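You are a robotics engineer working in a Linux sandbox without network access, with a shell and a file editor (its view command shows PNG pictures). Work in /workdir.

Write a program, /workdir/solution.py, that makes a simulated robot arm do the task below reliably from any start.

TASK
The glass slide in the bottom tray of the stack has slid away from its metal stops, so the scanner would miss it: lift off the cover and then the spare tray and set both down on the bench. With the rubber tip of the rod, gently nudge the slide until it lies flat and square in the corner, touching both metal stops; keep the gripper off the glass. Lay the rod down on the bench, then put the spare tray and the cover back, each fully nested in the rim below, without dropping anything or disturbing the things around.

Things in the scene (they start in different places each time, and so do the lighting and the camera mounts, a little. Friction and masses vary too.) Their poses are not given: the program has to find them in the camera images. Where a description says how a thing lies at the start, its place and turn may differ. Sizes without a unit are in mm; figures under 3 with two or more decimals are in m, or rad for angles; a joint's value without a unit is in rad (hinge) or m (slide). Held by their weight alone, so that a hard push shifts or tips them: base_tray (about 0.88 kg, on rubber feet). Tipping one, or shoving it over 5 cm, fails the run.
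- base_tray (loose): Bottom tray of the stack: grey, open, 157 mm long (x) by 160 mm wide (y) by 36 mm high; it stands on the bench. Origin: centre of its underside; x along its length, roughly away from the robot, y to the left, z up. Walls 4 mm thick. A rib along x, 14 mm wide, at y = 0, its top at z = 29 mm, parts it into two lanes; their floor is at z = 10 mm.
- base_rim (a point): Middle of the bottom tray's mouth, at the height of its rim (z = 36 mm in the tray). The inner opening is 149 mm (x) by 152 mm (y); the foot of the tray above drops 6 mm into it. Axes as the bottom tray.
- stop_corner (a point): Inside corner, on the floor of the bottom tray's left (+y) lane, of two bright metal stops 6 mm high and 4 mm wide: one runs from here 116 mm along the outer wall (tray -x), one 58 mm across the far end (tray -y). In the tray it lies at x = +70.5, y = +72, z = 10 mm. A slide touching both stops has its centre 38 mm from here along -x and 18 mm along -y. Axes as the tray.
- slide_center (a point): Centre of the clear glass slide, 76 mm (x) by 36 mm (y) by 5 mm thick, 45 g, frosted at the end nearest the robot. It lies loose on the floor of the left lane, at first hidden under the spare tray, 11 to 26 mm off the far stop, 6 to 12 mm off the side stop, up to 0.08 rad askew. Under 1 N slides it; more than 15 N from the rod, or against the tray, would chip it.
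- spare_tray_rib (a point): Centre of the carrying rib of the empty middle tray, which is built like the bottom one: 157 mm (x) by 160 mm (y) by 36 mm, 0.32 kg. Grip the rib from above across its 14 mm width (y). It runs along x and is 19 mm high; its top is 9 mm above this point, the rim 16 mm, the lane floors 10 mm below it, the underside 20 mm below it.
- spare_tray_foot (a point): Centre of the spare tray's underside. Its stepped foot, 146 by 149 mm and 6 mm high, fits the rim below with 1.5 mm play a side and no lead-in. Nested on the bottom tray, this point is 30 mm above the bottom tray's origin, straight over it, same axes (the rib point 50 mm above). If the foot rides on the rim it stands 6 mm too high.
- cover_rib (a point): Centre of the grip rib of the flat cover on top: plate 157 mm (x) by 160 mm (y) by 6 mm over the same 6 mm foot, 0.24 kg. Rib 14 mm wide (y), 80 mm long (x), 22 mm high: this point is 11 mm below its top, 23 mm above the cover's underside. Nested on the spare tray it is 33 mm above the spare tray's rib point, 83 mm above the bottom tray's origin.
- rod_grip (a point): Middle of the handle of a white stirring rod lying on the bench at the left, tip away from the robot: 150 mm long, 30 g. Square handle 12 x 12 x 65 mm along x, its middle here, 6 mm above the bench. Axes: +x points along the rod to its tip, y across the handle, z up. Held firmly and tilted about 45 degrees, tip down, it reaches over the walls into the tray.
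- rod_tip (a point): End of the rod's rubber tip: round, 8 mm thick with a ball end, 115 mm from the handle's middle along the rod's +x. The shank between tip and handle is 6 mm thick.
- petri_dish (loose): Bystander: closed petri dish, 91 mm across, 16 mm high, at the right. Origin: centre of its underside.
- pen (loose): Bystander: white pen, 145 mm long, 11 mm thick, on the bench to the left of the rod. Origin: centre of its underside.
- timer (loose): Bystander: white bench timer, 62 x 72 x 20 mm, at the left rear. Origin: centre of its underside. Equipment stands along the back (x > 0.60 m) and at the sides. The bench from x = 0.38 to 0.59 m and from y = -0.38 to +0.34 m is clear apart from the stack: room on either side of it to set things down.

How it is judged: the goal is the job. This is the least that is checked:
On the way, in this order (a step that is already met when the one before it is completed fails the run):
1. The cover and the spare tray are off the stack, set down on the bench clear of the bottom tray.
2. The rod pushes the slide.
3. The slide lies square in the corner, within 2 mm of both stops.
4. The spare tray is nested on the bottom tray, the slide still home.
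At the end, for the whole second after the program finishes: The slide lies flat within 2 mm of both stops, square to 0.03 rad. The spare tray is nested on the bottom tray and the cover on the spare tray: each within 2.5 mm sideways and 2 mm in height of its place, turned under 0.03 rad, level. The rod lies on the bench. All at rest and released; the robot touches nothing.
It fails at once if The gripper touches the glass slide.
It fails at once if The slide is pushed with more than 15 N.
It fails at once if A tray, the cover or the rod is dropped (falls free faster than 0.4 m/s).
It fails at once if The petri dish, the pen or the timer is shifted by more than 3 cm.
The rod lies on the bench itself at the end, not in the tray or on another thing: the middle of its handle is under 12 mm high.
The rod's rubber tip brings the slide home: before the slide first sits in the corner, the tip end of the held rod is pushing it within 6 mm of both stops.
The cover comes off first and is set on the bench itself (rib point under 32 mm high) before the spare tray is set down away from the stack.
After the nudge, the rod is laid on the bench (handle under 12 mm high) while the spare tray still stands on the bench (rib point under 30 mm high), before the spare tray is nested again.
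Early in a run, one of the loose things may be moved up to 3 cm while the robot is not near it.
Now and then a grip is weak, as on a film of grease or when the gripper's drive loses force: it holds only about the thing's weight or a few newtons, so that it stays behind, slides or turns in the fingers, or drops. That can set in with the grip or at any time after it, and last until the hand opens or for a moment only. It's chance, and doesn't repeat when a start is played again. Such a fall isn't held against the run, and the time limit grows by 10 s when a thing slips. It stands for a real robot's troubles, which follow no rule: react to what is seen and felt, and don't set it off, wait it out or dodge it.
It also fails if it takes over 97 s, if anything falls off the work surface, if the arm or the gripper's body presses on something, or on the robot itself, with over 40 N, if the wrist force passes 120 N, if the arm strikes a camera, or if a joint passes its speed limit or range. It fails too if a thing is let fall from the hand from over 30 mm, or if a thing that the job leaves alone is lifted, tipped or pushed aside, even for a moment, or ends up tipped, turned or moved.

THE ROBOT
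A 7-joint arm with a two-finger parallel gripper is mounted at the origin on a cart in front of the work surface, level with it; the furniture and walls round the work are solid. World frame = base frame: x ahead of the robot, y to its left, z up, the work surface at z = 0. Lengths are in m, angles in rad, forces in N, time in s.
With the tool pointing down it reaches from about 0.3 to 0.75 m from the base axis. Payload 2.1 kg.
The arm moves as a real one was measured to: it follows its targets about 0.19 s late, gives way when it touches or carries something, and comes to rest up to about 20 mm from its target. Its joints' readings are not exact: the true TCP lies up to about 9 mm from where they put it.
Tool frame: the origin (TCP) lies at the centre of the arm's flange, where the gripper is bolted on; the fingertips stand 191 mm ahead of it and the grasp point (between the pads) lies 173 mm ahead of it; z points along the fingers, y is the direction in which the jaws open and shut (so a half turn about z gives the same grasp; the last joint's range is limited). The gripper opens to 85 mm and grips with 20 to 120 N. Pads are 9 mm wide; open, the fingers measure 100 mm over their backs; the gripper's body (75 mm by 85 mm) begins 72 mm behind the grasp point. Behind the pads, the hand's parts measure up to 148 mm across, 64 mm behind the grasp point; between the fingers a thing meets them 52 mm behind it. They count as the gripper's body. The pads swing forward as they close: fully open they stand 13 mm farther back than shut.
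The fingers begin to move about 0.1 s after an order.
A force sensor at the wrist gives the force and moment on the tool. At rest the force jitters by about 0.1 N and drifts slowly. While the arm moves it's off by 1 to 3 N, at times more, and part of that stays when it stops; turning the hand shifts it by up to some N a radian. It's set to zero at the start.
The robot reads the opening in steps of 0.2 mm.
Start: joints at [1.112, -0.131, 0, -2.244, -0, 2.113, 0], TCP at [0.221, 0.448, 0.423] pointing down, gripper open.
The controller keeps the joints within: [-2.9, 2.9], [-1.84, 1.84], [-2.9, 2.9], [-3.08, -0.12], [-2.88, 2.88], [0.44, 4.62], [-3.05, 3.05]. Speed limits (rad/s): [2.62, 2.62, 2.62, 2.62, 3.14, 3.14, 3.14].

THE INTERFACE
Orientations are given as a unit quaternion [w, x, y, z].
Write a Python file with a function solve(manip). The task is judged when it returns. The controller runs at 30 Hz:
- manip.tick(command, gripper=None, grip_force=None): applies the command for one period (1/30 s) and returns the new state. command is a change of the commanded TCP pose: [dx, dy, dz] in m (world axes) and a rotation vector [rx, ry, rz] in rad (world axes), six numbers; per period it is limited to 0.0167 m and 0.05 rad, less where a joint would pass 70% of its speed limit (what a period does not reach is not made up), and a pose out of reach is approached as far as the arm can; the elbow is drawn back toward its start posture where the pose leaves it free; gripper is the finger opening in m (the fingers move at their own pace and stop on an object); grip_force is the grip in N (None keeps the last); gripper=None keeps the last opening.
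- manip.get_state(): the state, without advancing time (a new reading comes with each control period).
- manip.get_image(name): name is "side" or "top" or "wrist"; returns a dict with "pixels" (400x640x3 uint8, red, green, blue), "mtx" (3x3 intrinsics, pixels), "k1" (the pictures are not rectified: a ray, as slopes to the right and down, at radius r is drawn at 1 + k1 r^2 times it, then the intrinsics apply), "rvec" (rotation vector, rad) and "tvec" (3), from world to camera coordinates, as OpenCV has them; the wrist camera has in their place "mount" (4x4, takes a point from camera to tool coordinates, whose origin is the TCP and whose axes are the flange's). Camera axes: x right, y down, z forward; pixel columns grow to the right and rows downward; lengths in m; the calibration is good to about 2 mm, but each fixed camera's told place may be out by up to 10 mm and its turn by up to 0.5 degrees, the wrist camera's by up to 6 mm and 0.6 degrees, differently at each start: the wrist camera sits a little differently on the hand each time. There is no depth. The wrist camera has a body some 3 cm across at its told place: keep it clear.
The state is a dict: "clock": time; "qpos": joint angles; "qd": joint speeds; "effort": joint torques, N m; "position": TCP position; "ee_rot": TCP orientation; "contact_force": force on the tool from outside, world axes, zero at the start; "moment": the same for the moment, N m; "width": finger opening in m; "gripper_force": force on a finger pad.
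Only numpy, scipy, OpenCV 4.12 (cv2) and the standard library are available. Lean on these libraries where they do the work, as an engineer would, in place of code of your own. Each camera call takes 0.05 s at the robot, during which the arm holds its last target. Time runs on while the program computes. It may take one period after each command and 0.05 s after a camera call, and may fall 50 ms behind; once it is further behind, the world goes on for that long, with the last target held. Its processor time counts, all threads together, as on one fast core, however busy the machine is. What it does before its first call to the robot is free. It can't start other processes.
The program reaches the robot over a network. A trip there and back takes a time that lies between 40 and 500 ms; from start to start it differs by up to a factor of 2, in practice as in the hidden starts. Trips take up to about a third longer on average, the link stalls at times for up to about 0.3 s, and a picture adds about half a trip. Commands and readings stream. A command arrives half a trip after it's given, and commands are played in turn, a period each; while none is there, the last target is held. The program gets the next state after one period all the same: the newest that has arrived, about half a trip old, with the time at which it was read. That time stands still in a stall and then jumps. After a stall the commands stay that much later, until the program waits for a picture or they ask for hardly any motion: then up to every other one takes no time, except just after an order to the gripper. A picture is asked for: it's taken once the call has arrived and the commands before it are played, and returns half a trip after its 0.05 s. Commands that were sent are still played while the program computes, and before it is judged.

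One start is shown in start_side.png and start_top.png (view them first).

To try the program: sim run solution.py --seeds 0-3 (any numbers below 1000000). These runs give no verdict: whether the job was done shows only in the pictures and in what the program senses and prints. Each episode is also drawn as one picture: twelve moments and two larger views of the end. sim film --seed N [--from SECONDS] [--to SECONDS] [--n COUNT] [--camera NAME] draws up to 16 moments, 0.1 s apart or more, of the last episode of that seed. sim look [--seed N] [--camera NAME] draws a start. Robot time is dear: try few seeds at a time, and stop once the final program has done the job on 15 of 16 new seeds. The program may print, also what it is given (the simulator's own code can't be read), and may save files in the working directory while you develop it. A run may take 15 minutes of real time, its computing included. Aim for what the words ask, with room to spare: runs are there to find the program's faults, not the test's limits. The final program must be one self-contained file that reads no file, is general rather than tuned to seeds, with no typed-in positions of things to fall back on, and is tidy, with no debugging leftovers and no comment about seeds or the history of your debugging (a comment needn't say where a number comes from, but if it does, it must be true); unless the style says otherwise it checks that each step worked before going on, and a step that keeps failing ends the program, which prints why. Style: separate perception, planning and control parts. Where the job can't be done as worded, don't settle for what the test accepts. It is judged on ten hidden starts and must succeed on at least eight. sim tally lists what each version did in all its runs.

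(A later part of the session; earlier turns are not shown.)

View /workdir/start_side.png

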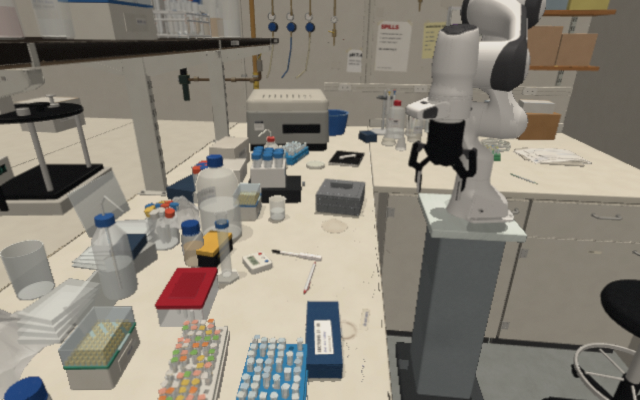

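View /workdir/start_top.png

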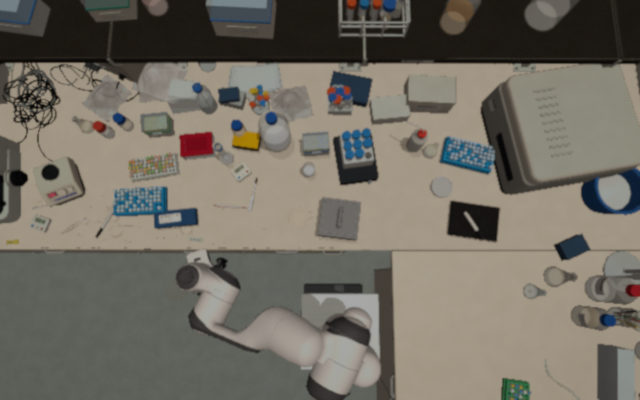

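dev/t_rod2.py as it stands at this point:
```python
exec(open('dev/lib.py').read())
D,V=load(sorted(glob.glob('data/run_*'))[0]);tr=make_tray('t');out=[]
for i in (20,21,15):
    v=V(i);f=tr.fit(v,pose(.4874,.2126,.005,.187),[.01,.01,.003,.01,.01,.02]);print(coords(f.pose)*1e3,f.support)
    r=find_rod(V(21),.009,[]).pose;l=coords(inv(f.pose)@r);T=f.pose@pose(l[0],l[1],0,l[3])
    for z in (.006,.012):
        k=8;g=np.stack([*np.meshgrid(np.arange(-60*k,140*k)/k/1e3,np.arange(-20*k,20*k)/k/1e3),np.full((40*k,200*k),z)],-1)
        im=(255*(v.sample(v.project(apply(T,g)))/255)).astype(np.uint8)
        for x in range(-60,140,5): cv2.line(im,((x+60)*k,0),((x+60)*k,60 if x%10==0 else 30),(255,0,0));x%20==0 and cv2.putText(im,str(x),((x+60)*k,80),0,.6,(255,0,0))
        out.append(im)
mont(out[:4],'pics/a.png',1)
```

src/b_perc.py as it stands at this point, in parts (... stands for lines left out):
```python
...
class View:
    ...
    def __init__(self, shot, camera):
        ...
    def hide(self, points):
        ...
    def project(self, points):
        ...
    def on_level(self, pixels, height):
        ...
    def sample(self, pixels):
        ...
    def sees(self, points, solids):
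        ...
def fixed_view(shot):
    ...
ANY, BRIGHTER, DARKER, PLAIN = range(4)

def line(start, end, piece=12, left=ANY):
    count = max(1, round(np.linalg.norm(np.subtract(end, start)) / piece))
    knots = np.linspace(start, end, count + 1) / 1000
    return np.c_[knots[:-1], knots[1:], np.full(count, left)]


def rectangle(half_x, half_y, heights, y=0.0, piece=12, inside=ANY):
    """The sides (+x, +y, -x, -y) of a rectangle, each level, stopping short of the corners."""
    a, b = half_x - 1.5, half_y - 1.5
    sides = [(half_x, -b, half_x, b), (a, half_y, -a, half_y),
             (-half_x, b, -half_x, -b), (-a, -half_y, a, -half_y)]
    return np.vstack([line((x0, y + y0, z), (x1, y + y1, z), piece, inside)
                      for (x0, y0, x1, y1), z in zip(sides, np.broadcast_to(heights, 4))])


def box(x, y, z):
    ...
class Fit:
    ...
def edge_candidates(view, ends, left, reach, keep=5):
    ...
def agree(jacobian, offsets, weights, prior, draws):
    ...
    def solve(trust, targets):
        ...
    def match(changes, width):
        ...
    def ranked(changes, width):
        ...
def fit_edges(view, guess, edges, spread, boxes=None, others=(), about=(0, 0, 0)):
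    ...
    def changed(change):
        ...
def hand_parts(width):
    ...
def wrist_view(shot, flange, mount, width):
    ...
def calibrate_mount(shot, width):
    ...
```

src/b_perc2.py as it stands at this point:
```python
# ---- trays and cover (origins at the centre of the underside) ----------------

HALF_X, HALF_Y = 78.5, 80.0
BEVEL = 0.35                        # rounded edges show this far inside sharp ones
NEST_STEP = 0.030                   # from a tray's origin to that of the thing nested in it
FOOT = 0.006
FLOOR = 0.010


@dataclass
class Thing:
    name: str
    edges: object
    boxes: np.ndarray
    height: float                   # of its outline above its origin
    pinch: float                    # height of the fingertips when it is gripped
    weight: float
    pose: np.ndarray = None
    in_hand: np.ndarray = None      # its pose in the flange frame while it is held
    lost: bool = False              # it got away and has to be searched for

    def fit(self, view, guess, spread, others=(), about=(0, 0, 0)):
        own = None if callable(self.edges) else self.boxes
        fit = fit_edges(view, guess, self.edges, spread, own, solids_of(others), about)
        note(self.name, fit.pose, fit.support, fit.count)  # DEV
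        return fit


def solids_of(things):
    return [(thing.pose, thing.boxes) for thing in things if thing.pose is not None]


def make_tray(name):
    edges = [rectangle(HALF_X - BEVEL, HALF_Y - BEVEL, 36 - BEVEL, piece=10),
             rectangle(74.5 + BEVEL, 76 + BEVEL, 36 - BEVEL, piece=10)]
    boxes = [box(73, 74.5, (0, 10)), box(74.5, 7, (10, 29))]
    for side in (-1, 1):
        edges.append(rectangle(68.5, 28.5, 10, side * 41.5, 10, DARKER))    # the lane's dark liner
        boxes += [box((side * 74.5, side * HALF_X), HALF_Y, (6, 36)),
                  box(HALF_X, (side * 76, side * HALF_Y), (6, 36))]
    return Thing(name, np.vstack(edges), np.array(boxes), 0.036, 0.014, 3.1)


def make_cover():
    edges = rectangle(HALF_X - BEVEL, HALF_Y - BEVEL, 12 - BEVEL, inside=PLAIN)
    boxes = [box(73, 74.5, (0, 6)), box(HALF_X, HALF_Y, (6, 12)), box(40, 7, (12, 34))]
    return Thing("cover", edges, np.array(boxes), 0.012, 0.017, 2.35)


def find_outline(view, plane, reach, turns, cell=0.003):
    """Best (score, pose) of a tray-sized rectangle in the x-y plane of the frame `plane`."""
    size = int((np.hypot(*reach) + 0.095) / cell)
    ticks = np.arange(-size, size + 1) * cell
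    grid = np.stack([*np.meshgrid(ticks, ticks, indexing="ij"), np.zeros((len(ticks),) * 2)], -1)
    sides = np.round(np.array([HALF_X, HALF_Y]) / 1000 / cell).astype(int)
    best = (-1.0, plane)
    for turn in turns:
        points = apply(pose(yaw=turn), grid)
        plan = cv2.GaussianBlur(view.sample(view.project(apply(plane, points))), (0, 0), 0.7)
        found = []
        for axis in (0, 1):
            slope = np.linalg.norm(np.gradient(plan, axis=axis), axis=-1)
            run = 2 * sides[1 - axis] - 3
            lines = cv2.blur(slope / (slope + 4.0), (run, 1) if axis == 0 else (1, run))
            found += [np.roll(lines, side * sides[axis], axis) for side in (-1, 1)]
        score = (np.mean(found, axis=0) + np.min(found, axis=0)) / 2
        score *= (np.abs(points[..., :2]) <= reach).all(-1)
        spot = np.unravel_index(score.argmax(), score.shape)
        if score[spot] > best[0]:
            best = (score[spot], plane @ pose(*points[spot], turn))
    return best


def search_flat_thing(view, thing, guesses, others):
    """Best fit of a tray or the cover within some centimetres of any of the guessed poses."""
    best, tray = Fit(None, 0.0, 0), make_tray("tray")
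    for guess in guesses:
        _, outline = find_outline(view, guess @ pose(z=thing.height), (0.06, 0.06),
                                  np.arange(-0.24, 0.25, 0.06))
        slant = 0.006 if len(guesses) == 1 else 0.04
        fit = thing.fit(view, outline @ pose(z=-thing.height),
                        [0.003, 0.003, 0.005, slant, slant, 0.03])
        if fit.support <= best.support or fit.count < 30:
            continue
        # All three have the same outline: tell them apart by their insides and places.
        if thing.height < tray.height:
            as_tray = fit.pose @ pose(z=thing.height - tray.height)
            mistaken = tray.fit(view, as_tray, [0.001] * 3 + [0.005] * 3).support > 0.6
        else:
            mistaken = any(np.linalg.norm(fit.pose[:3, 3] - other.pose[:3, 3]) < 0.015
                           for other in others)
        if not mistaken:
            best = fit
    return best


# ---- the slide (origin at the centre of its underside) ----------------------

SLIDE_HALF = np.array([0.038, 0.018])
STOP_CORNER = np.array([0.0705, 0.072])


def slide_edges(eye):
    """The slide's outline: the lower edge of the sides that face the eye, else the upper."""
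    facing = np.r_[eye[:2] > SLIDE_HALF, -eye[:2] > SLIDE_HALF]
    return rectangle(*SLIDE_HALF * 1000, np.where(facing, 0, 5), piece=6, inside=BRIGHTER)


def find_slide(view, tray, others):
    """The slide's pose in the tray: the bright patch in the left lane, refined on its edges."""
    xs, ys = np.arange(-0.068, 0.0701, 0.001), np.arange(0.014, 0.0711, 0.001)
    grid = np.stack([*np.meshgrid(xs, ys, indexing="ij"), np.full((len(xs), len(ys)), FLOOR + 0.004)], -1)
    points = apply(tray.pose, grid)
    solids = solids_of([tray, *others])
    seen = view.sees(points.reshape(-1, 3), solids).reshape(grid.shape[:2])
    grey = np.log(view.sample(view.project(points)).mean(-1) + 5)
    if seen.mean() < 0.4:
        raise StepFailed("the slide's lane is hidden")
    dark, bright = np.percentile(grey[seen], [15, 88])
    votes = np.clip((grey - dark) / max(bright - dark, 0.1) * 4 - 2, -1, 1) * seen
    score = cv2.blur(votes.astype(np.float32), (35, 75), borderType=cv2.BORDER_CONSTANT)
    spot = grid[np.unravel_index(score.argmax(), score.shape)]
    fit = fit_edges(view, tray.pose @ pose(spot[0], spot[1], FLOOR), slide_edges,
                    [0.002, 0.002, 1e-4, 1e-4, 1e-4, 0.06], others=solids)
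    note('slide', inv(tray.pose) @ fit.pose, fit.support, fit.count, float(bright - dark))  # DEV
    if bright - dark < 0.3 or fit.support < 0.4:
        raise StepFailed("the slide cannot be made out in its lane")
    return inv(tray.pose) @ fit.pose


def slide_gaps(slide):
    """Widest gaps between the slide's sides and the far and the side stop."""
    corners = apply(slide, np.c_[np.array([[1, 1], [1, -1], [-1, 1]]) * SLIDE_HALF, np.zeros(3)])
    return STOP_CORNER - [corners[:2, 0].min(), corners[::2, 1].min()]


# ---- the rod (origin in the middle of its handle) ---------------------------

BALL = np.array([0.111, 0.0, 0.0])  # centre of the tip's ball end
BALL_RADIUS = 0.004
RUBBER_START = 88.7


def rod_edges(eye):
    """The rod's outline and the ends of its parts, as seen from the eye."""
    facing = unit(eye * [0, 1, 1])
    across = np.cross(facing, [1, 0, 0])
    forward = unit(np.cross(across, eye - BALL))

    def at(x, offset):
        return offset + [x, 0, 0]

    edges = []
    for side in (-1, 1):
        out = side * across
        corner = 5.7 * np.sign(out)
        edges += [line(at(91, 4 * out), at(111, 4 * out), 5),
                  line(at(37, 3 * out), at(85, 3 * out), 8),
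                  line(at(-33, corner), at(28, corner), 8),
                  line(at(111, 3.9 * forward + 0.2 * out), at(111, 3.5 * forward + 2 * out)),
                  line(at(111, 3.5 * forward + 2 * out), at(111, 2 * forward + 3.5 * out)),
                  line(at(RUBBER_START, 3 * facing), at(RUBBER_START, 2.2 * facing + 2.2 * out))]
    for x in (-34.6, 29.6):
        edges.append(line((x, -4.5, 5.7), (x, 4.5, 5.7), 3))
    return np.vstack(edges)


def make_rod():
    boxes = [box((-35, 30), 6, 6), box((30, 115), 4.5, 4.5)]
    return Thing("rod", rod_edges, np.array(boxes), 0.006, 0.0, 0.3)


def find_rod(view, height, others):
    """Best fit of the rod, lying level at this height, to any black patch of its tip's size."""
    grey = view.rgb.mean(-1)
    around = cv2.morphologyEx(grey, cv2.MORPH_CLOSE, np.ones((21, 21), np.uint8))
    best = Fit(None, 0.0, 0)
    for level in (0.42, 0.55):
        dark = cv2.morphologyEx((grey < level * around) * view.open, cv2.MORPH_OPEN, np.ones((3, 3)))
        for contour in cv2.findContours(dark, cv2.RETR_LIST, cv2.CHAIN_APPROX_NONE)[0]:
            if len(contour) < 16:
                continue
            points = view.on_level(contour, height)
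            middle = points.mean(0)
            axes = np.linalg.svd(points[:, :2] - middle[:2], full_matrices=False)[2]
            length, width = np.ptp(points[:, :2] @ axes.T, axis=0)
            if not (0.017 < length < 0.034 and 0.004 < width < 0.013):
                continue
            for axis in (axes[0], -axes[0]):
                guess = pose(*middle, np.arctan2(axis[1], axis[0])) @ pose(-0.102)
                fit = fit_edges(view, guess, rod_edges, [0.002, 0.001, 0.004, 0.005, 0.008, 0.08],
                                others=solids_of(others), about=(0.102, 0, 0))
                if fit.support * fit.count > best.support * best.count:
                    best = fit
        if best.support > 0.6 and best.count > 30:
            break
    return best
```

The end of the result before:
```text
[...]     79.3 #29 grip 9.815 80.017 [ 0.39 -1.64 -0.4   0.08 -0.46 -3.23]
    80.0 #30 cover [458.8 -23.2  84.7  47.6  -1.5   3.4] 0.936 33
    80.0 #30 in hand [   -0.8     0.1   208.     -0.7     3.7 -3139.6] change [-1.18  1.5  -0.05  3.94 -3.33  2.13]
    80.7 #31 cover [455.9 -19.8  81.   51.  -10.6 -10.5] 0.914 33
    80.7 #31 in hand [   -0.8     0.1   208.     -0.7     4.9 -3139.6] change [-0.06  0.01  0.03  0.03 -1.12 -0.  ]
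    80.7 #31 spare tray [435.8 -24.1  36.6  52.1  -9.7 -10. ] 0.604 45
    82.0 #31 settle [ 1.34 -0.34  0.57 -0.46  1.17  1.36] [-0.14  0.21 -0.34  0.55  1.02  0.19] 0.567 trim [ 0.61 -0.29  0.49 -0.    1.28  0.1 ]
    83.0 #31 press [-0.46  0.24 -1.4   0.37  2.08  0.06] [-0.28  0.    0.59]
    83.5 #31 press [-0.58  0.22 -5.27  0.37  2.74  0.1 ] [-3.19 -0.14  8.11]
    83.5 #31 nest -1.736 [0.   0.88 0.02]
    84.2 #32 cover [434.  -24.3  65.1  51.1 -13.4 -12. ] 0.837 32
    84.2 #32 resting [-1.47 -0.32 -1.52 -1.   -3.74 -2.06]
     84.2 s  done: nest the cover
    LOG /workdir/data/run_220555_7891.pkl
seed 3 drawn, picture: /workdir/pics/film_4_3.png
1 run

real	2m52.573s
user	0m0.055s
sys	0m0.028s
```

```bash
cd /workdir; cat > dev/show.py <<'E'
exec(open('dev/lib.py').read())
# usage: show.py log scale crop(x0,x1,y0,y1) shots...
D,V=load(glob.glob('data/run_*%s.pkl'%sys.argv[1])[0]);sc=int(sys.argv[2]);crop=eval(sys.argv[3]);out=[]
TH={'cover':make_cover(),'spare tray':make_tray('s'),'bottom tray':make_tray('b'),'rod':make_rod()}
for i in map(int,sys.argv[4:]):
    P={}
    for t,k,a in D['notes']:
        if k==i and isinstance(a[0],str) and (a[0] in TH or a[0]=='slide') and a[1] is not None: P.setdefault(a[0],a[1])
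    sol=lambda me:[(p,TH[n].boxes) for n,p in P.items() if n in TH and not(n==me=='rod')]
    items=[(p,TH[n].edges,{'rod':(0,255,0),'cover':(255,255,0),'spare tray':(0,255,255)}.get(n,(255,0,0)),sol(n)) for n,p in P.items() if n in TH]
    if 'slide' in P and 'bottom tray' in P: items.append((P['bottom tray']@P['slide'],slide_edges,(0,0,255),sol('')))
    o=draw(V(i),items,sc,crop).copy();cv2.putText(o,str(i),(5,25),0,.9,(255,0,255),2);out.append(o)
mont(out,'pics/a.png',max(1,min(len(out),1900//out[0].shape[1])))
E
python3 dev/show.py 7891 4 170,400,10,260 10 11 12 16; cp pics/a.png pics/b.png; python3 dev/show.py 7891 4 70,470,50,180 21 24 28
```

View /workdir/pics/film_4_3.png

View /workdir/pics/b.png

View /workdir/pics/a.png

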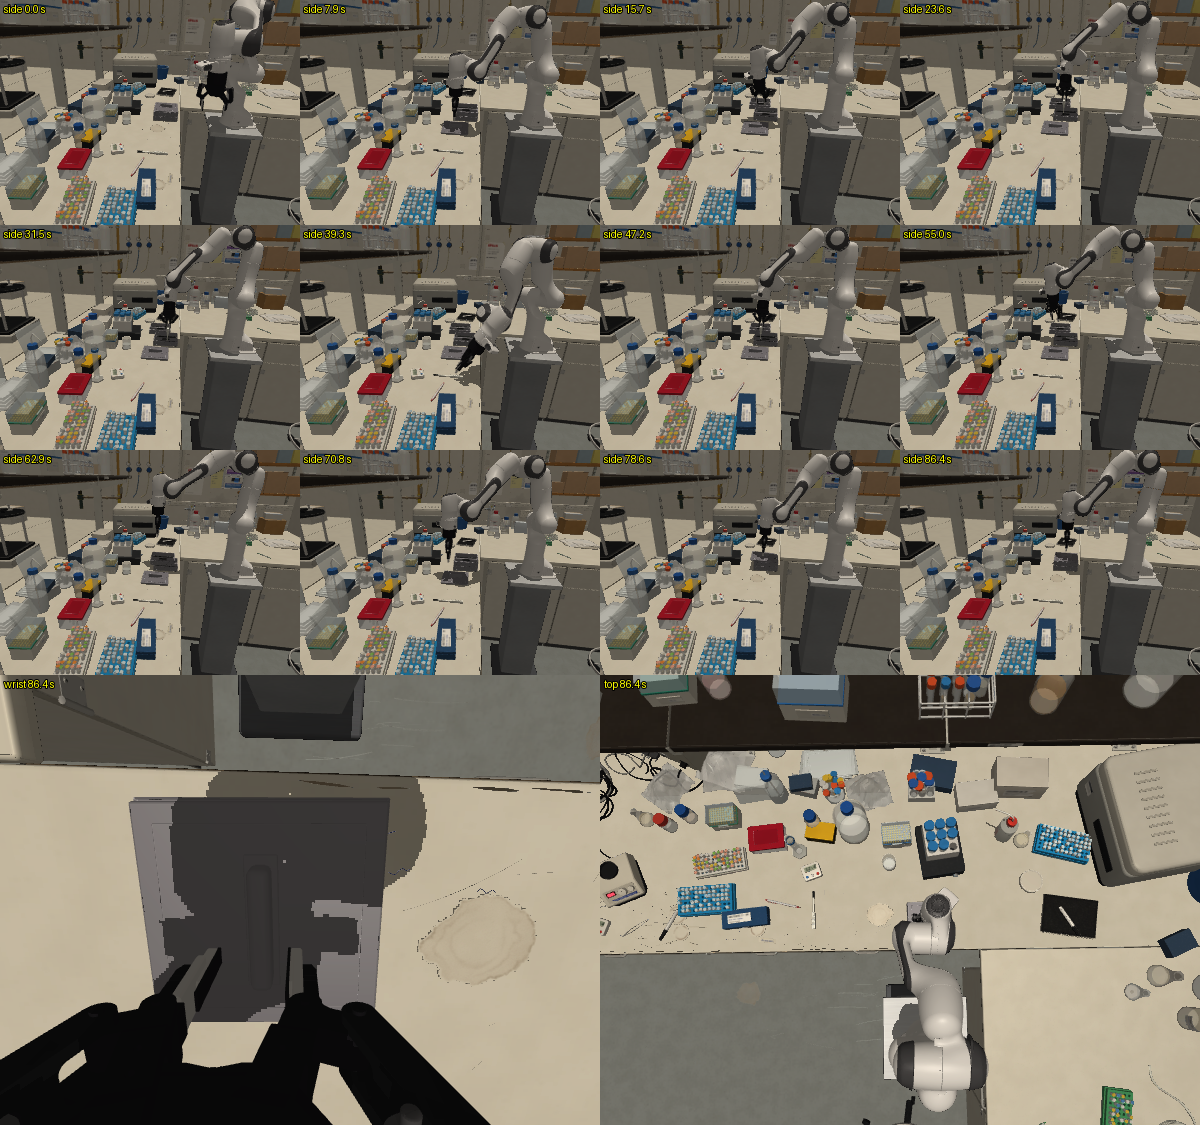

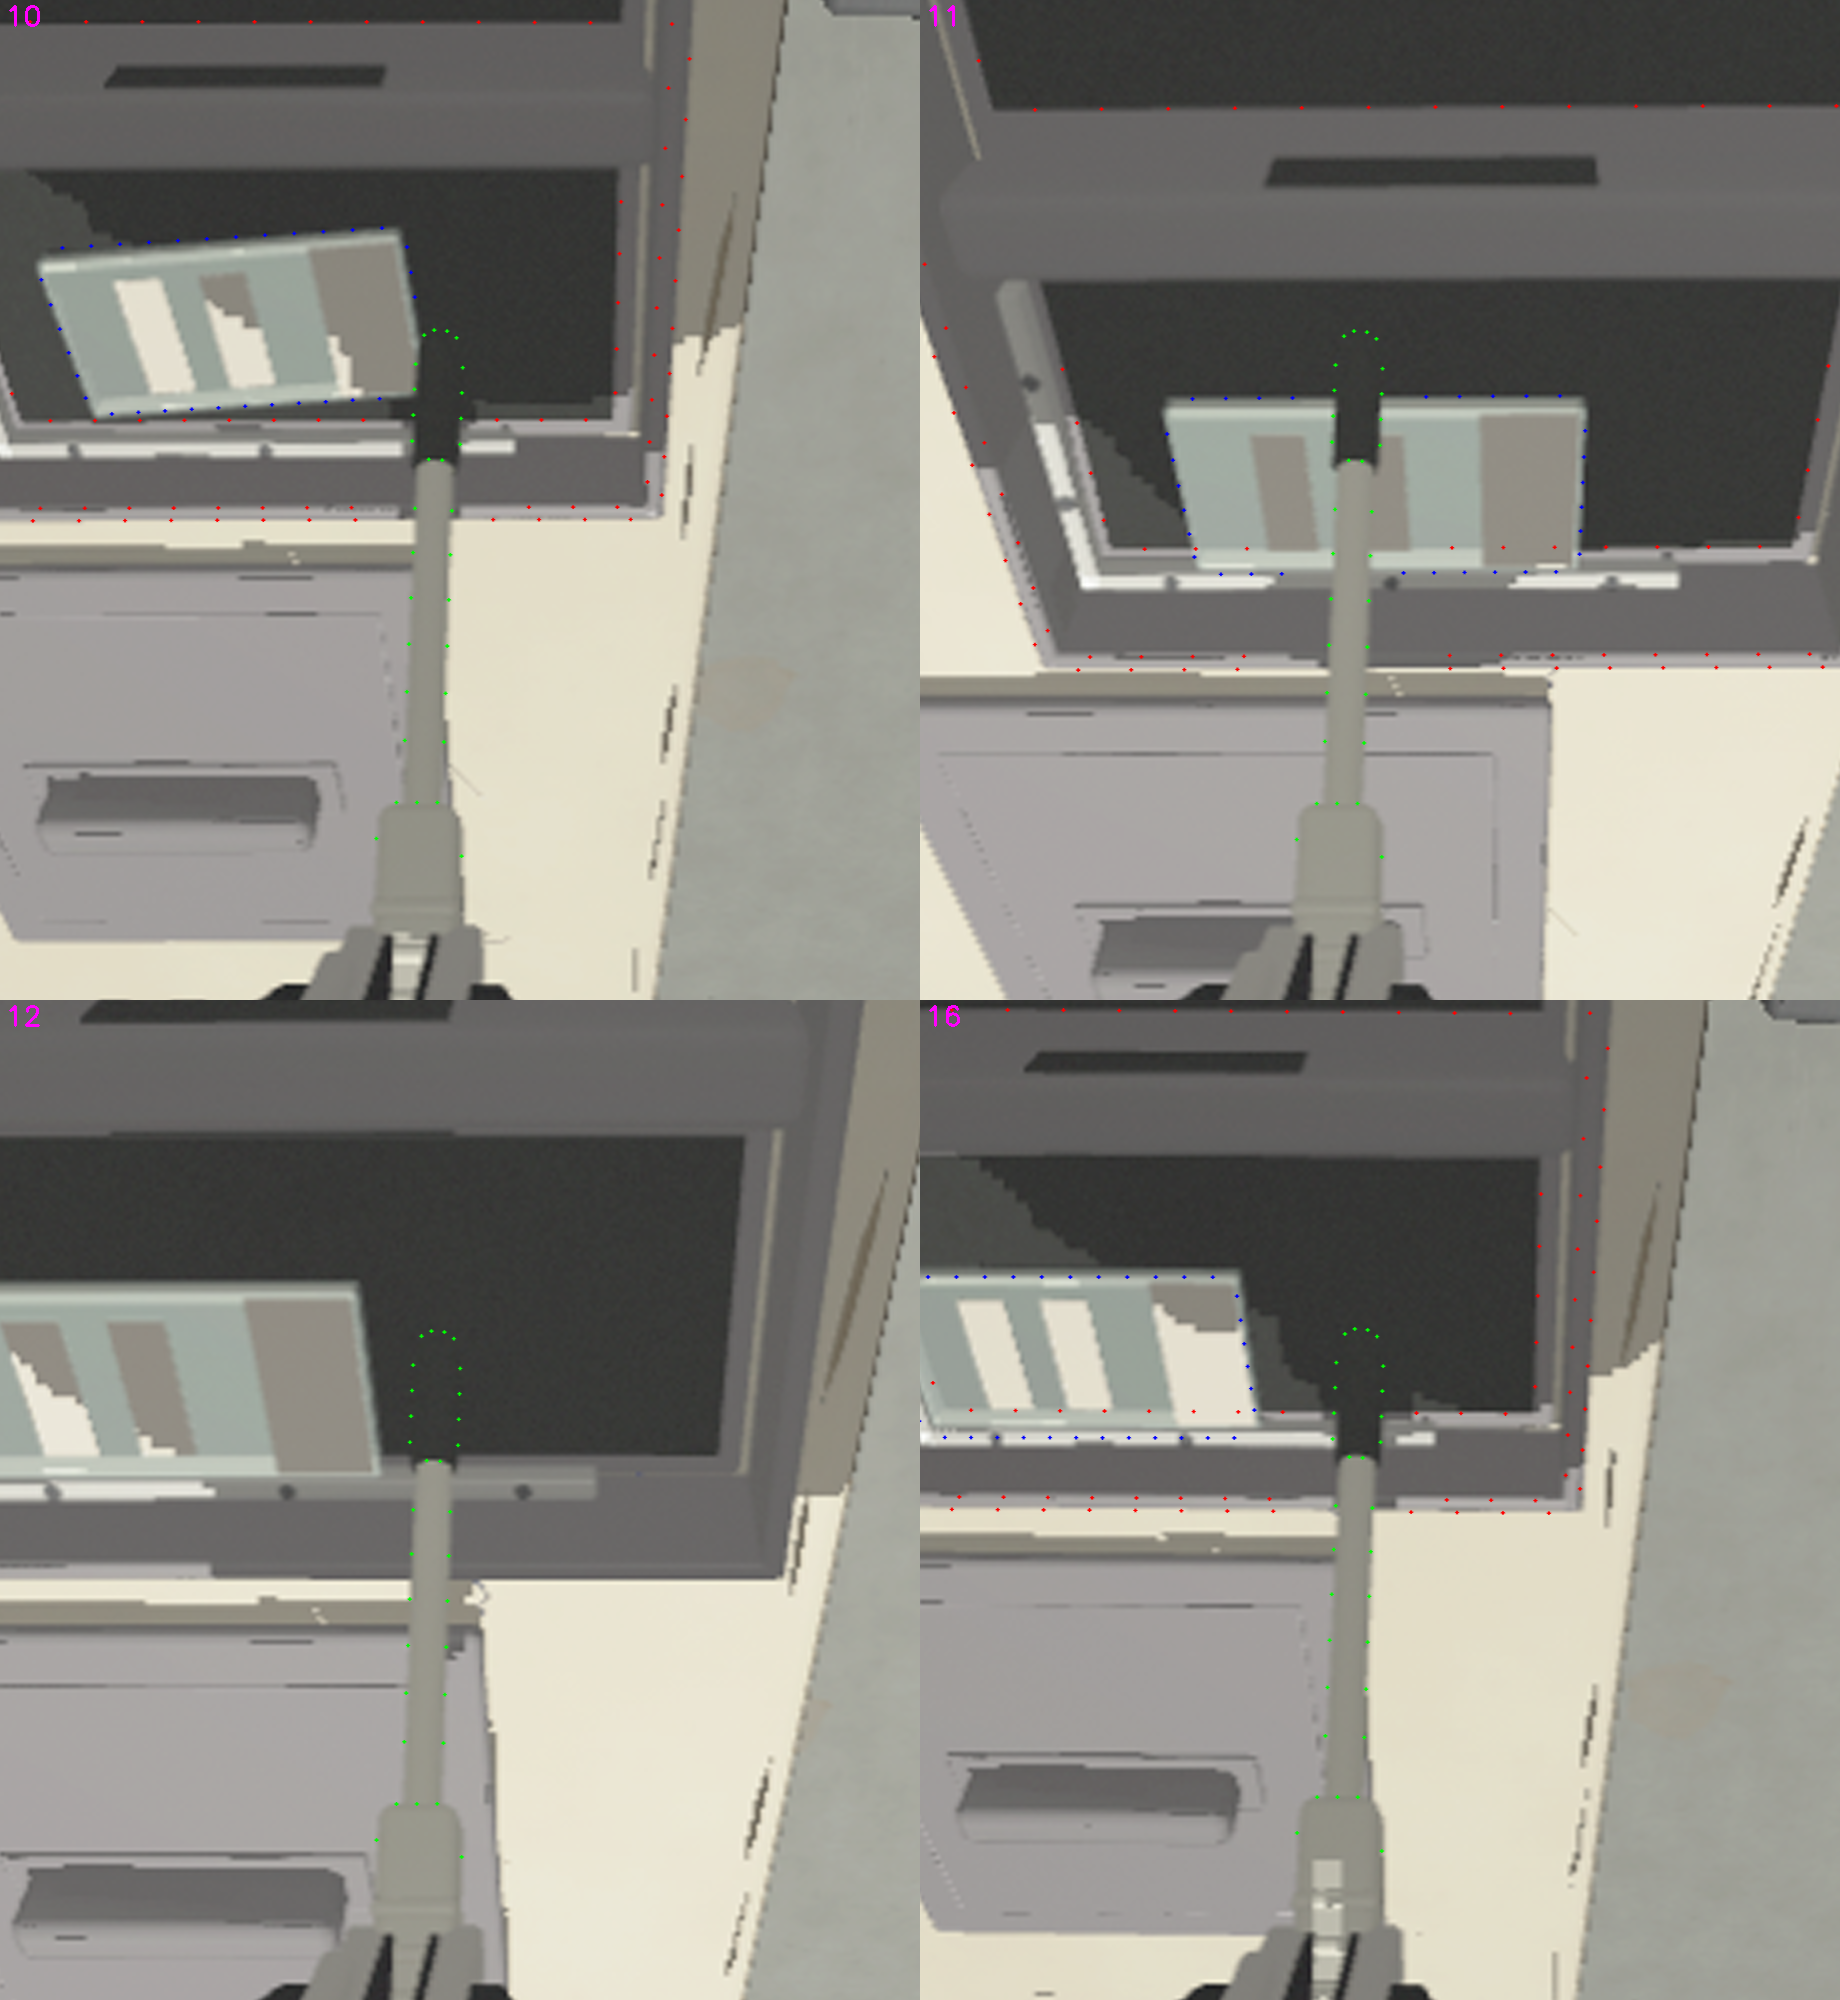

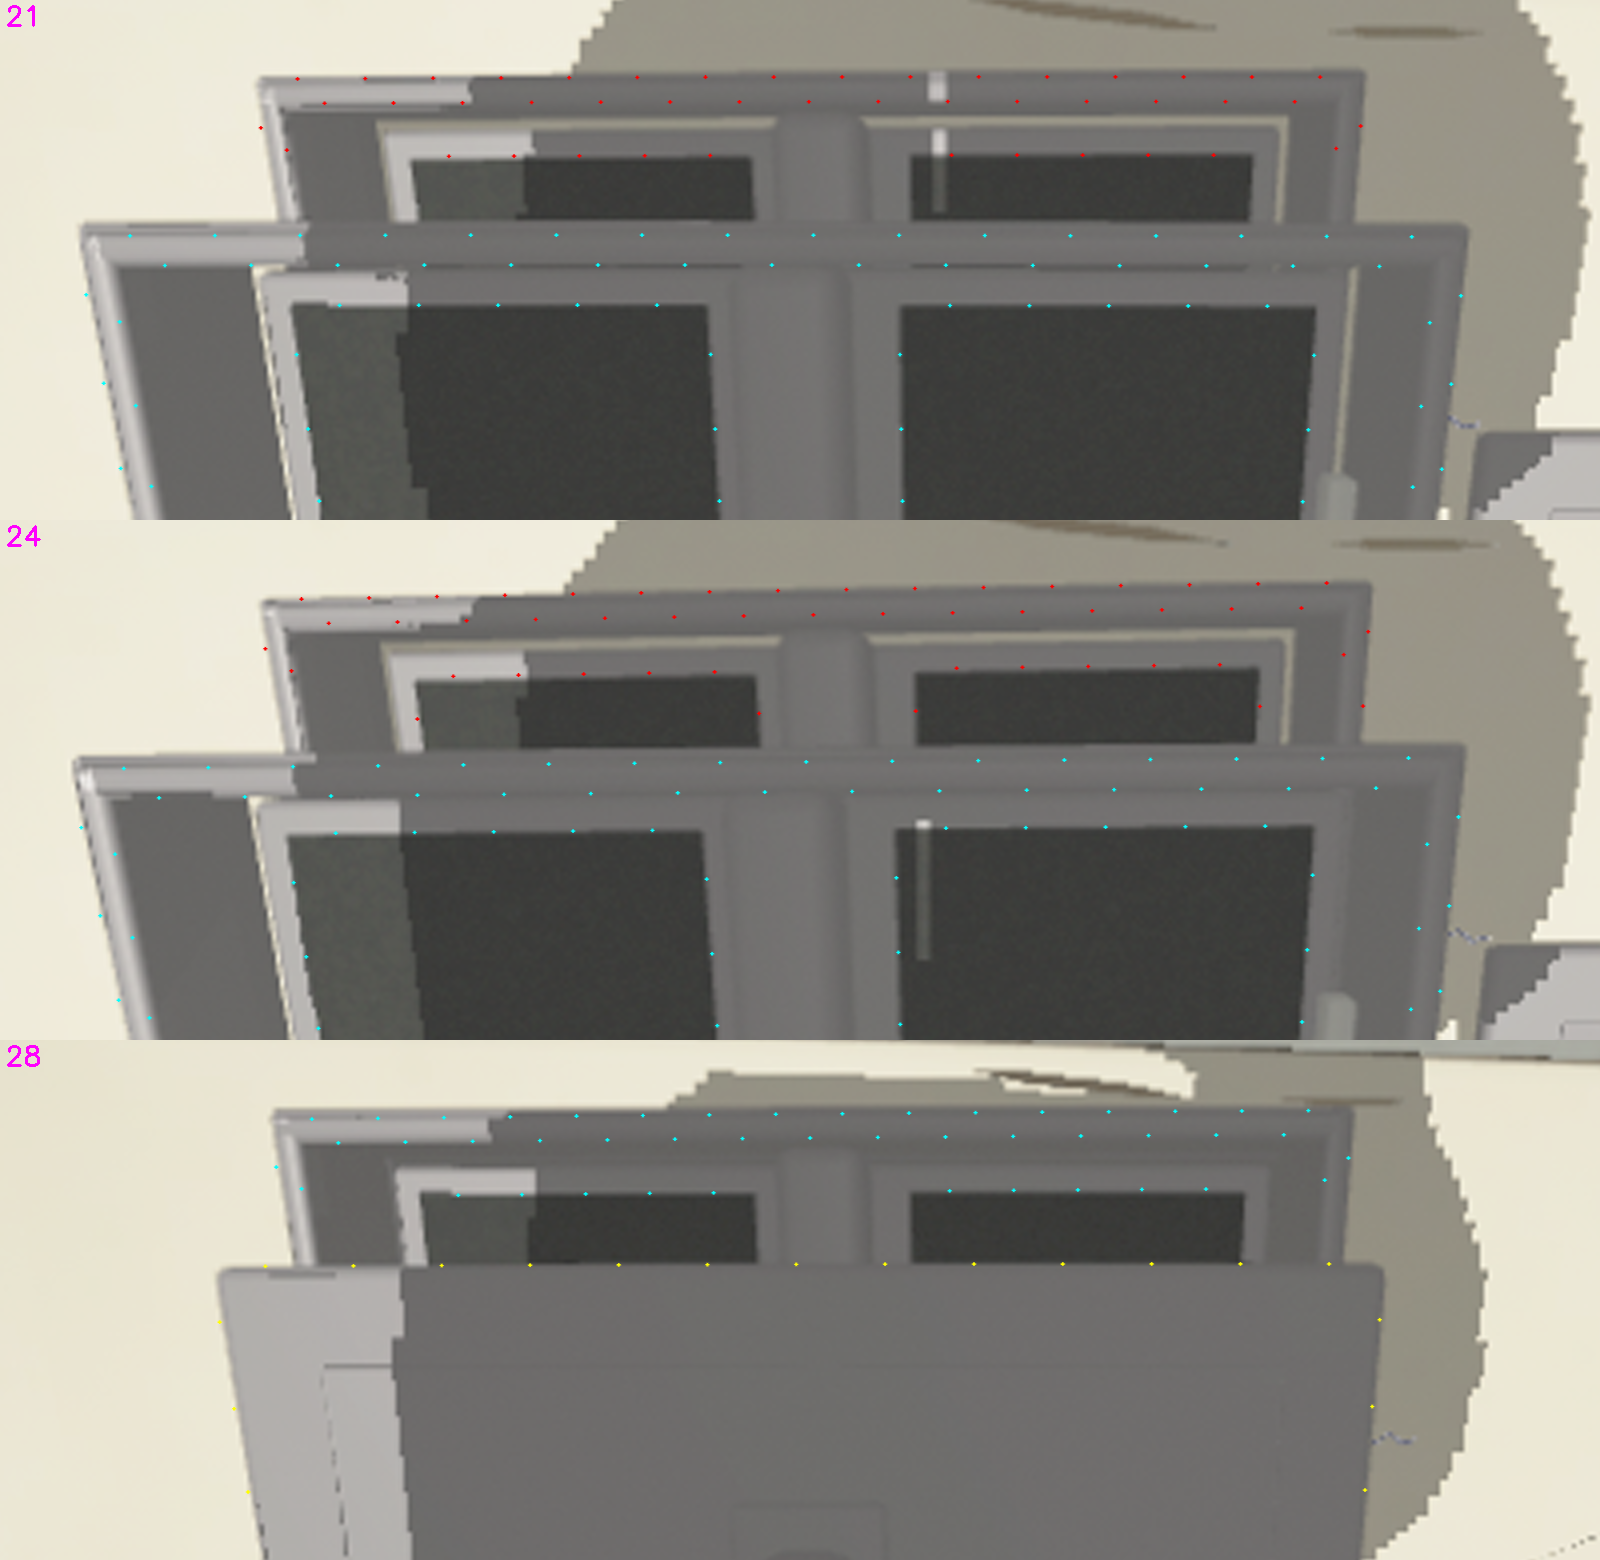

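```bash
cd /workdir; python3 - <<'E'
s=open('src/b_perc.py').read()
a=s.index("def rectangle(");b=s.index("def box(")
s=s[:a]+'''def rectangle(reaches, heights, y=0.0, piece=12, inside=ANY):
    """Four level sides (+x, +y, -x, -y), this far from the centre, short of the corners."""
    front, left, back, right = np.resize(reaches, 4)
    heights, pieces = np.resize(heights, 4), np.resize(piece, 4)
    sides = [(front, 2 - right, front, left - 2), (front - 2, left, 2 - back, left),
             (-back, left - 2, -back, 2 - right), (2 - back, -right, front - 2, -right)]
    return np.vstack([line((x0, y + y0, z), (x1, y + y1, z), size, inside)
                      for (x0, y0, x1, y1), z, size in zip(sides, heights, pieces)])


def outline(eye, half, bottom, top, radius, **style):
    """Where the eye's rays graze the four sides of a box with rounded edges."""
    reaches, eye_out = np.resize(half, 4), 1000 * np.r_[eye[:2], -eye[:2]]
    heights = np.where(eye_out > reaches, bottom + radius, top - radius)
    slant = np.arctan2(reaches - eye_out, 1000 * eye[2] - heights)
    return rectangle(reaches + radius * (np.cos(slant) - 1), heights + radius * np.sin(slant), **style)


'''+s[b:]
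open('src/b_perc.py','w').write(s)
s=open('src/b_perc2.py').read()
a=s.index("def make_tray");b=s.index("def find_outline")
s=s[:a]+'''def tray_edges(eye, g=(1.5, 68.5, 41.5, 28.5, 10.0)):
    """The tray's outline and the dark liners of its lanes (sizes measured in pictures)."""
    liners = [rectangle((g[1], g[3]), g[4], side * g[2], (9, 6), DARKER) for side in (-1, 1)]
    return np.vstack([outline(eye, (HALF_X, HALF_Y), 6, 36, g[0], piece=(10, 6)), *liners])


def cover_edges(eye):
    return outline(eye, (HALF_X, HALF_Y), 6, 12, 1.5, piece=10, inside=PLAIN)


def make_tray(name):
    boxes = [box(73, 74.5, (0, 10)), box(74.5, 6.5, (10, 28.5))]
    for side in (-1, 1):
        boxes += [box((side * 74.5, side * 78), 79.5, (6.5, 35.5)),
                  box(78, (side * 76, side * 79.5), (6.5, 35.5))]
    return Thing(name, tray_edges, np.array(boxes), 0.036, 0.014, 3.1)


def make_cover():
    boxes = [box(73, 74.5, (0, 6)), box(78, 79.5, (6.5, 11.5)), box(40, 7, (12, 34))]
    return Thing("cover", cover_edges, np.array(boxes), 0.012, 0.017, 2.35)


'''+s[b:]
s=s.replace("BEVEL = 0.35                        # rounded edges show this far inside sharp ones\n","")
s=s.replace("""        own = None if callable(self.edges) else self.boxes
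        fit = fit_edges(view, guess, self.edges, spread, own, solids_of(others), about)""","""        fit = fit_edges(view, guess, self.edges, spread, self.boxes, solids_of(others), about)""")
s=s.replace("_, outline = find_outline","_, found = find_outline").replace("thing.fit(view, outline @","thing.fit(view, found @")
open('src/b_perc2.py','w').write(s)
E
cat > dev/t_cal.py <<'E'
exec(open('dev/lib.py').read())
from scipy.optimize import least_squares
tr=make_tray('t');items=[]
for fn in sorted(glob.glob('data/run_*')):
    D,V=load(fn);seen=set()
    for t,i,a in D['notes']:
        if isinstance(a[0],str) and a[0] in('spare tray','bottom tray','tray') and a[2]>.7 and i not in seen and a[3]>70:
            seen.add(i);items.append([V(i),a[1],(fn[-8:-4],i)])
items=items[:60];g=np.array([1.5,68.5,41.5,28.5,10.])
for it in range(2):
    M=[]
    for x in items:
        v=x[0];f=fit_edges(v,upright(x[1]),lambda e:tray_edges(e,g),[.003,.003,.003,.02,.02,.01],tr.boxes);x[1]=f.pose
        eye=apply(inv(f.pose),v.eye);m=tray_edges(eye,g);P=apply(f.pose,m[:,:6].reshape(-1,2,3));ok=v.sees(P.reshape(-1,3),[(f.pose,tr.boxes)]).reshape(-1,2).all(1)
        ends=v.project(P);n,o,w=edge_candidates(v,ends,m[:,6],3);k=(w*np.exp(-o**2/2)).argmax(1);r=np.arange(len(o))
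        M.append((eye,n,ends.mean(1)+n*o[r,k][:,None],w[r,k]*ok*(abs(o[r,k])<1.5),len(m)))
        if it: print(x[2],coords(f.pose)*1e3,round(f.support,2),f.count)
    def one(gg,j,d):
        eye,n,q,w,N=M[j];m=tray_edges(eye,gg);return ((items[j][0].project(apply(items[j][1]@displaced(np.eye(4),d),m[:,:6].reshape(-1,2,3))).mean(1)-q)*n).sum(1)*w
    H=np.zeros((5,5));B=np.zeros(5);rr=[]
    for j in range(len(items)):
        r=one(g,j,np.zeros(6));Jd=np.array([(one(g,j,e*1e-5)-r)/1e-5 for e in np.eye(6)]).T;Jg=np.array([(one(g+e*.01,j,np.zeros(6))-r)/.01 for e in np.eye(5)]).T
        Pj=np.eye(len(r))-Jd@np.linalg.pinv(Jd);H+=Jg.T@Pj@Jg;B+=Jg.T@Pj@r;rr+=list(abs(r[r!=0]))
    g=g-np.linalg.solve(H,B);print('g',g,'sd',np.sqrt(np.diag(np.linalg.inv(H)))*.3,np.median(rr))
E
python3 dev/t_cal.py
```

```text
g [ 2.39 67.82 41.11 28.13 10.83] sd [0.49 0.03 0.02 0.02 0.28] 0.19189132393551564
('_498', 9) [485.96   9.69  37.95 183.48 -12.75  -8.37] 0.96 188
('_498', 15) [486.26  10.61   7.88 184.69 -11.45 -10.06] 0.96 187
('_498', 19) [489.07  16.66   8.42 185.17 -12.3    1.89] 0.93 172
('7891', 5) [436.17 -24.65  37.88  49.07 -15.37 -13.34] 0.96 194
('7891', 6) [435.68 -21.61  56.97  52.81 -16.31 -12.94] 0.92 120
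('7891', 7) [ 488.08 -220.58    6.52   51.6   -10.6   -15.63] 0.97 135
('7891', 10) [436.05 -23.48   6.98  46.36 -16.39 -13.08] 0.97 101
('7891', 11) [436.06 -23.9    5.96  47.38 -14.06  -8.32] 0.9 105
('7891', 16) [435.92 -23.84   6.65  46.99 -15.8  -13.18] 0.9 123
('7891', 17) [436.38 -24.05   5.81  47.33 -15.48  -5.58] 0.91 105
('7891', 19) [ 489.05 -221.05    7.35   52.42   -7.39  -12.86] 0.96 194
('7891', 20) [ 489.9  -223.34   56.79   52.    -13.48  -15.85] 0.98 120
('7891', 21) [455.35 -20.02  52.86  44.07 -32.15 -19.42] 0.96 120
('7891', 22) [458.11 -28.78  44.07  36.85 -16.78 -13.74] 0.94 194
('7891', 23) [457.84 -29.34  55.2   43.88 -14.47 -15.28] 0.95 119
('7891', 24) [456.74 -21.46  52.92  44.72 -26.94 -14.78] 0.96 119
('7891', 25) [434.37 -21.13  36.4   51.56 -13.66 -12.3 ] 0.96 135
g [ 4.21 67.68 41.01 28.08  9.86] sd [0.43 0.02 0.02 0.01 0.26] 0.08138020642585525
```

```bash
cd /workdir; sed -i 's/outline(eye, (HALF_X, HALF_Y), 6, 36, g\[0\]/outline(eye, (HALF_X-g[5], HALF_Y-g[6]), 6, 36, g[0]/; s/g=(1.5, 68.5, 41.5, 28.5, 10.0)/g=(1.5, 68, 41, 28, 10.1, 0, 0)/' src/b_perc2.py
sed -i 's/g=np.array(\[1.5,68.5,41.5,28.5,10.\])/g=np.array([1.5,68,41,28,10.1,0,0])/; s/range(2):/range(4):/; s/if it: print/if it==3: print/; s/H=np.zeros((5,5));B=np.zeros(5)/H=np.diag([0,0,1e6,0,0,0,0.]);B=np.zeros(7)/; s/np.eye(5)/np.eye(7)/' dev/t_cal.py; python3 dev/t_cal.py
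```

```text
g [ 7.95 67.79 41.   28.03  6.83 -0.19 -0.13] sd [0.48 0.03 0.   0.01 0.3  0.04 0.04] 0.21133545553529165
Traceback (most recent call last):
  File "/workdir/dev/t_cal.py", line 24, in <module>
    g=g-np.linalg.solve(H,B);print('g',g,'sd',np.sqrt(np.diag(np.linalg.inv(H)))*.3,np.median(rr))
        ~~~~~~~~~~~~~~~^^^^^
numpy.linalg.LinAlgError: Singular matrix
```

```bash
cd /workdir; for r in 1.0 2.0; do sed -i "s/g=np.array(\[[0-9.]*,68/g=np.array([$r,68/; s/H=np.diag(\[[^]]*\])/H=np.diag([1e6,0,1e6,0,1e6,0,0.])/" dev/t_cal.py; python3 dev/t_cal.py; done
```

```text
g [ 1.   67.68 41.   28.03 10.1   0.32  0.64] sd [0.   0.02 0.   0.01 0.   0.03 0.02] 0.2507071472829765
g [ 1.   67.52 41.   28.08 10.1   0.5   0.96] sd [0.   0.02 0.   0.01 0.   0.03 0.02] 0.1422689919501437
g [ 1.   67.49 41.   28.09 10.1   0.51  1.01] sd [0.   0.02 0.   0.01 0.   0.03 0.02] 0.1619025037739235
('_498', 9) [485.7    9.78  39.61 183.54 -12.68 -14.34] 0.92 186
('_498', 15) [486.    10.7    9.37 184.76 -10.81 -17.76] 0.93 185
('_498', 19) [488.85  16.93   9.52 185.56 -14.35  -0.1 ] 0.96 145
('7891', 5) [435.91 -24.55  39.54  49.28 -15.64 -17.26] 0.93 192
('7891', 6) [435.31 -21.52  57.99  52.34 -19.03 -10.85] 0.87 119
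('7891', 7) [ 487.76 -220.48    7.65   51.48  -15.54  -14.19] 0.93 134
('7891', 10) [435.77 -23.36   7.26  44.65 -20.4   -7.25] 0.95 101
('7891', 11) [435.95 -23.74   6.19  46.74 -19.01  -3.27] 0.85 104
('7891', 16) [435.6  -23.68   6.9   44.24 -21.27  -7.66] 0.87 99
('7891', 17) [436.38 -23.96   6.15  47.44 -14.43  -2.31] 0.88 103
('7891', 19) [ 488.79 -220.95    8.95   52.29   -5.59  -16.92] 0.94 192
('7891', 20) [ 489.61 -223.22   57.79   51.65  -14.77  -14.91] 0.94 104
('7891', 21) [455.07 -19.88  53.82  44.29 -33.34 -18.89] 0.93 104
('7891', 22) [457.86 -28.67  46.03  36.39 -16.08 -18.1 ] 0.92 192
('7891', 23) [457.41 -29.21  56.18  43.82 -15.23 -13.94] 0.91 118
('7891', 24) [456.3  -21.34  53.9   44.49 -27.54 -13.07] 0.91 118
('7891', 25) [433.96 -21.02  37.55  51.36 -18.53  -9.85] 0.93 134
g [ 1.   67.51 41.   28.09 10.1   0.55  1.01] sd [0.   0.02 0.   0.01 0.   0.03 0.02] 0.15920493494603788
g [ 2.   67.66 41.   28.04 10.1   0.22  0.48] sd [0.   0.02 0.   0.01 0.   0.03 0.02] 0.1699721223736808
g [ 2.   67.55 41.   28.08 10.1   0.34  0.66] sd [0.   0.02 0.   0.01 0.   0.03 0.02] 0.11871604487390534
g [ 2.   67.55 41.   28.08 10.1   0.34  0.67] sd [0.   0.02 0.   0.01 0.   0.03 0.02] 0.12411692231112645
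('_498', 9) [485.75   9.77  39.54 183.49 -12.27 -11.9 ] 0.94 186
('_498', 15) [486.05  10.69   9.32 184.68 -10.51 -15.13] 0.95 185
('_498', 19) [488.87  16.97   9.7  185.44 -13.61  -0.03] 0.96 145
('7891', 5) [435.95 -24.57  39.46  49.26 -15.51 -15.73] 0.95 192
('7891', 6) [435.39 -21.52  58.01  52.52 -17.26 -11.62] 0.91 119
('7891', 7) [ 487.82 -220.49    7.64   51.46  -13.19  -14.56] 0.95 134
('7891', 10) [435.85 -23.46   7.62  45.33 -19.1   -8.9 ] 0.96 101
('7891', 11) [435.98 -23.9    6.54  46.96 -14.84  -5.86] 0.88 104
('7891', 16) [435.67 -23.79   7.3   45.12 -18.97  -9.93] 0.88 99
('7891', 17) [436.41 -24.04   6.41  47.89 -13.63  -2.76] 0.9 103
('7891', 19) [ 488.85 -220.97    8.87   52.3    -5.9   -15.44] 0.95 192
('7891', 20) [ 489.57 -223.24   57.84   51.98  -14.07  -15.09] 0.96 119
('7891', 21) [454.99 -19.91  53.9   44.02 -32.74 -18.57] 0.93 119
('7891', 22) [457.92 -28.68  45.87  36.42 -15.82 -16.48] 0.93 192
('7891', 23) [457.51 -29.23  56.25  43.88 -15.28 -14.21] 0.94 119
('7891', 24) [456.4  -21.35  53.96  44.65 -27.9  -13.62] 0.94 119
('7891', 25) [434.04 -21.03  37.54  51.44 -16.83 -10.55] 0.95 134
g [ 2.   67.56 41.   28.08 10.1   0.33  0.67] sd [0.   0.02 0.   0.01 0.   0.03 0.02] 0.12381497369332617
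```

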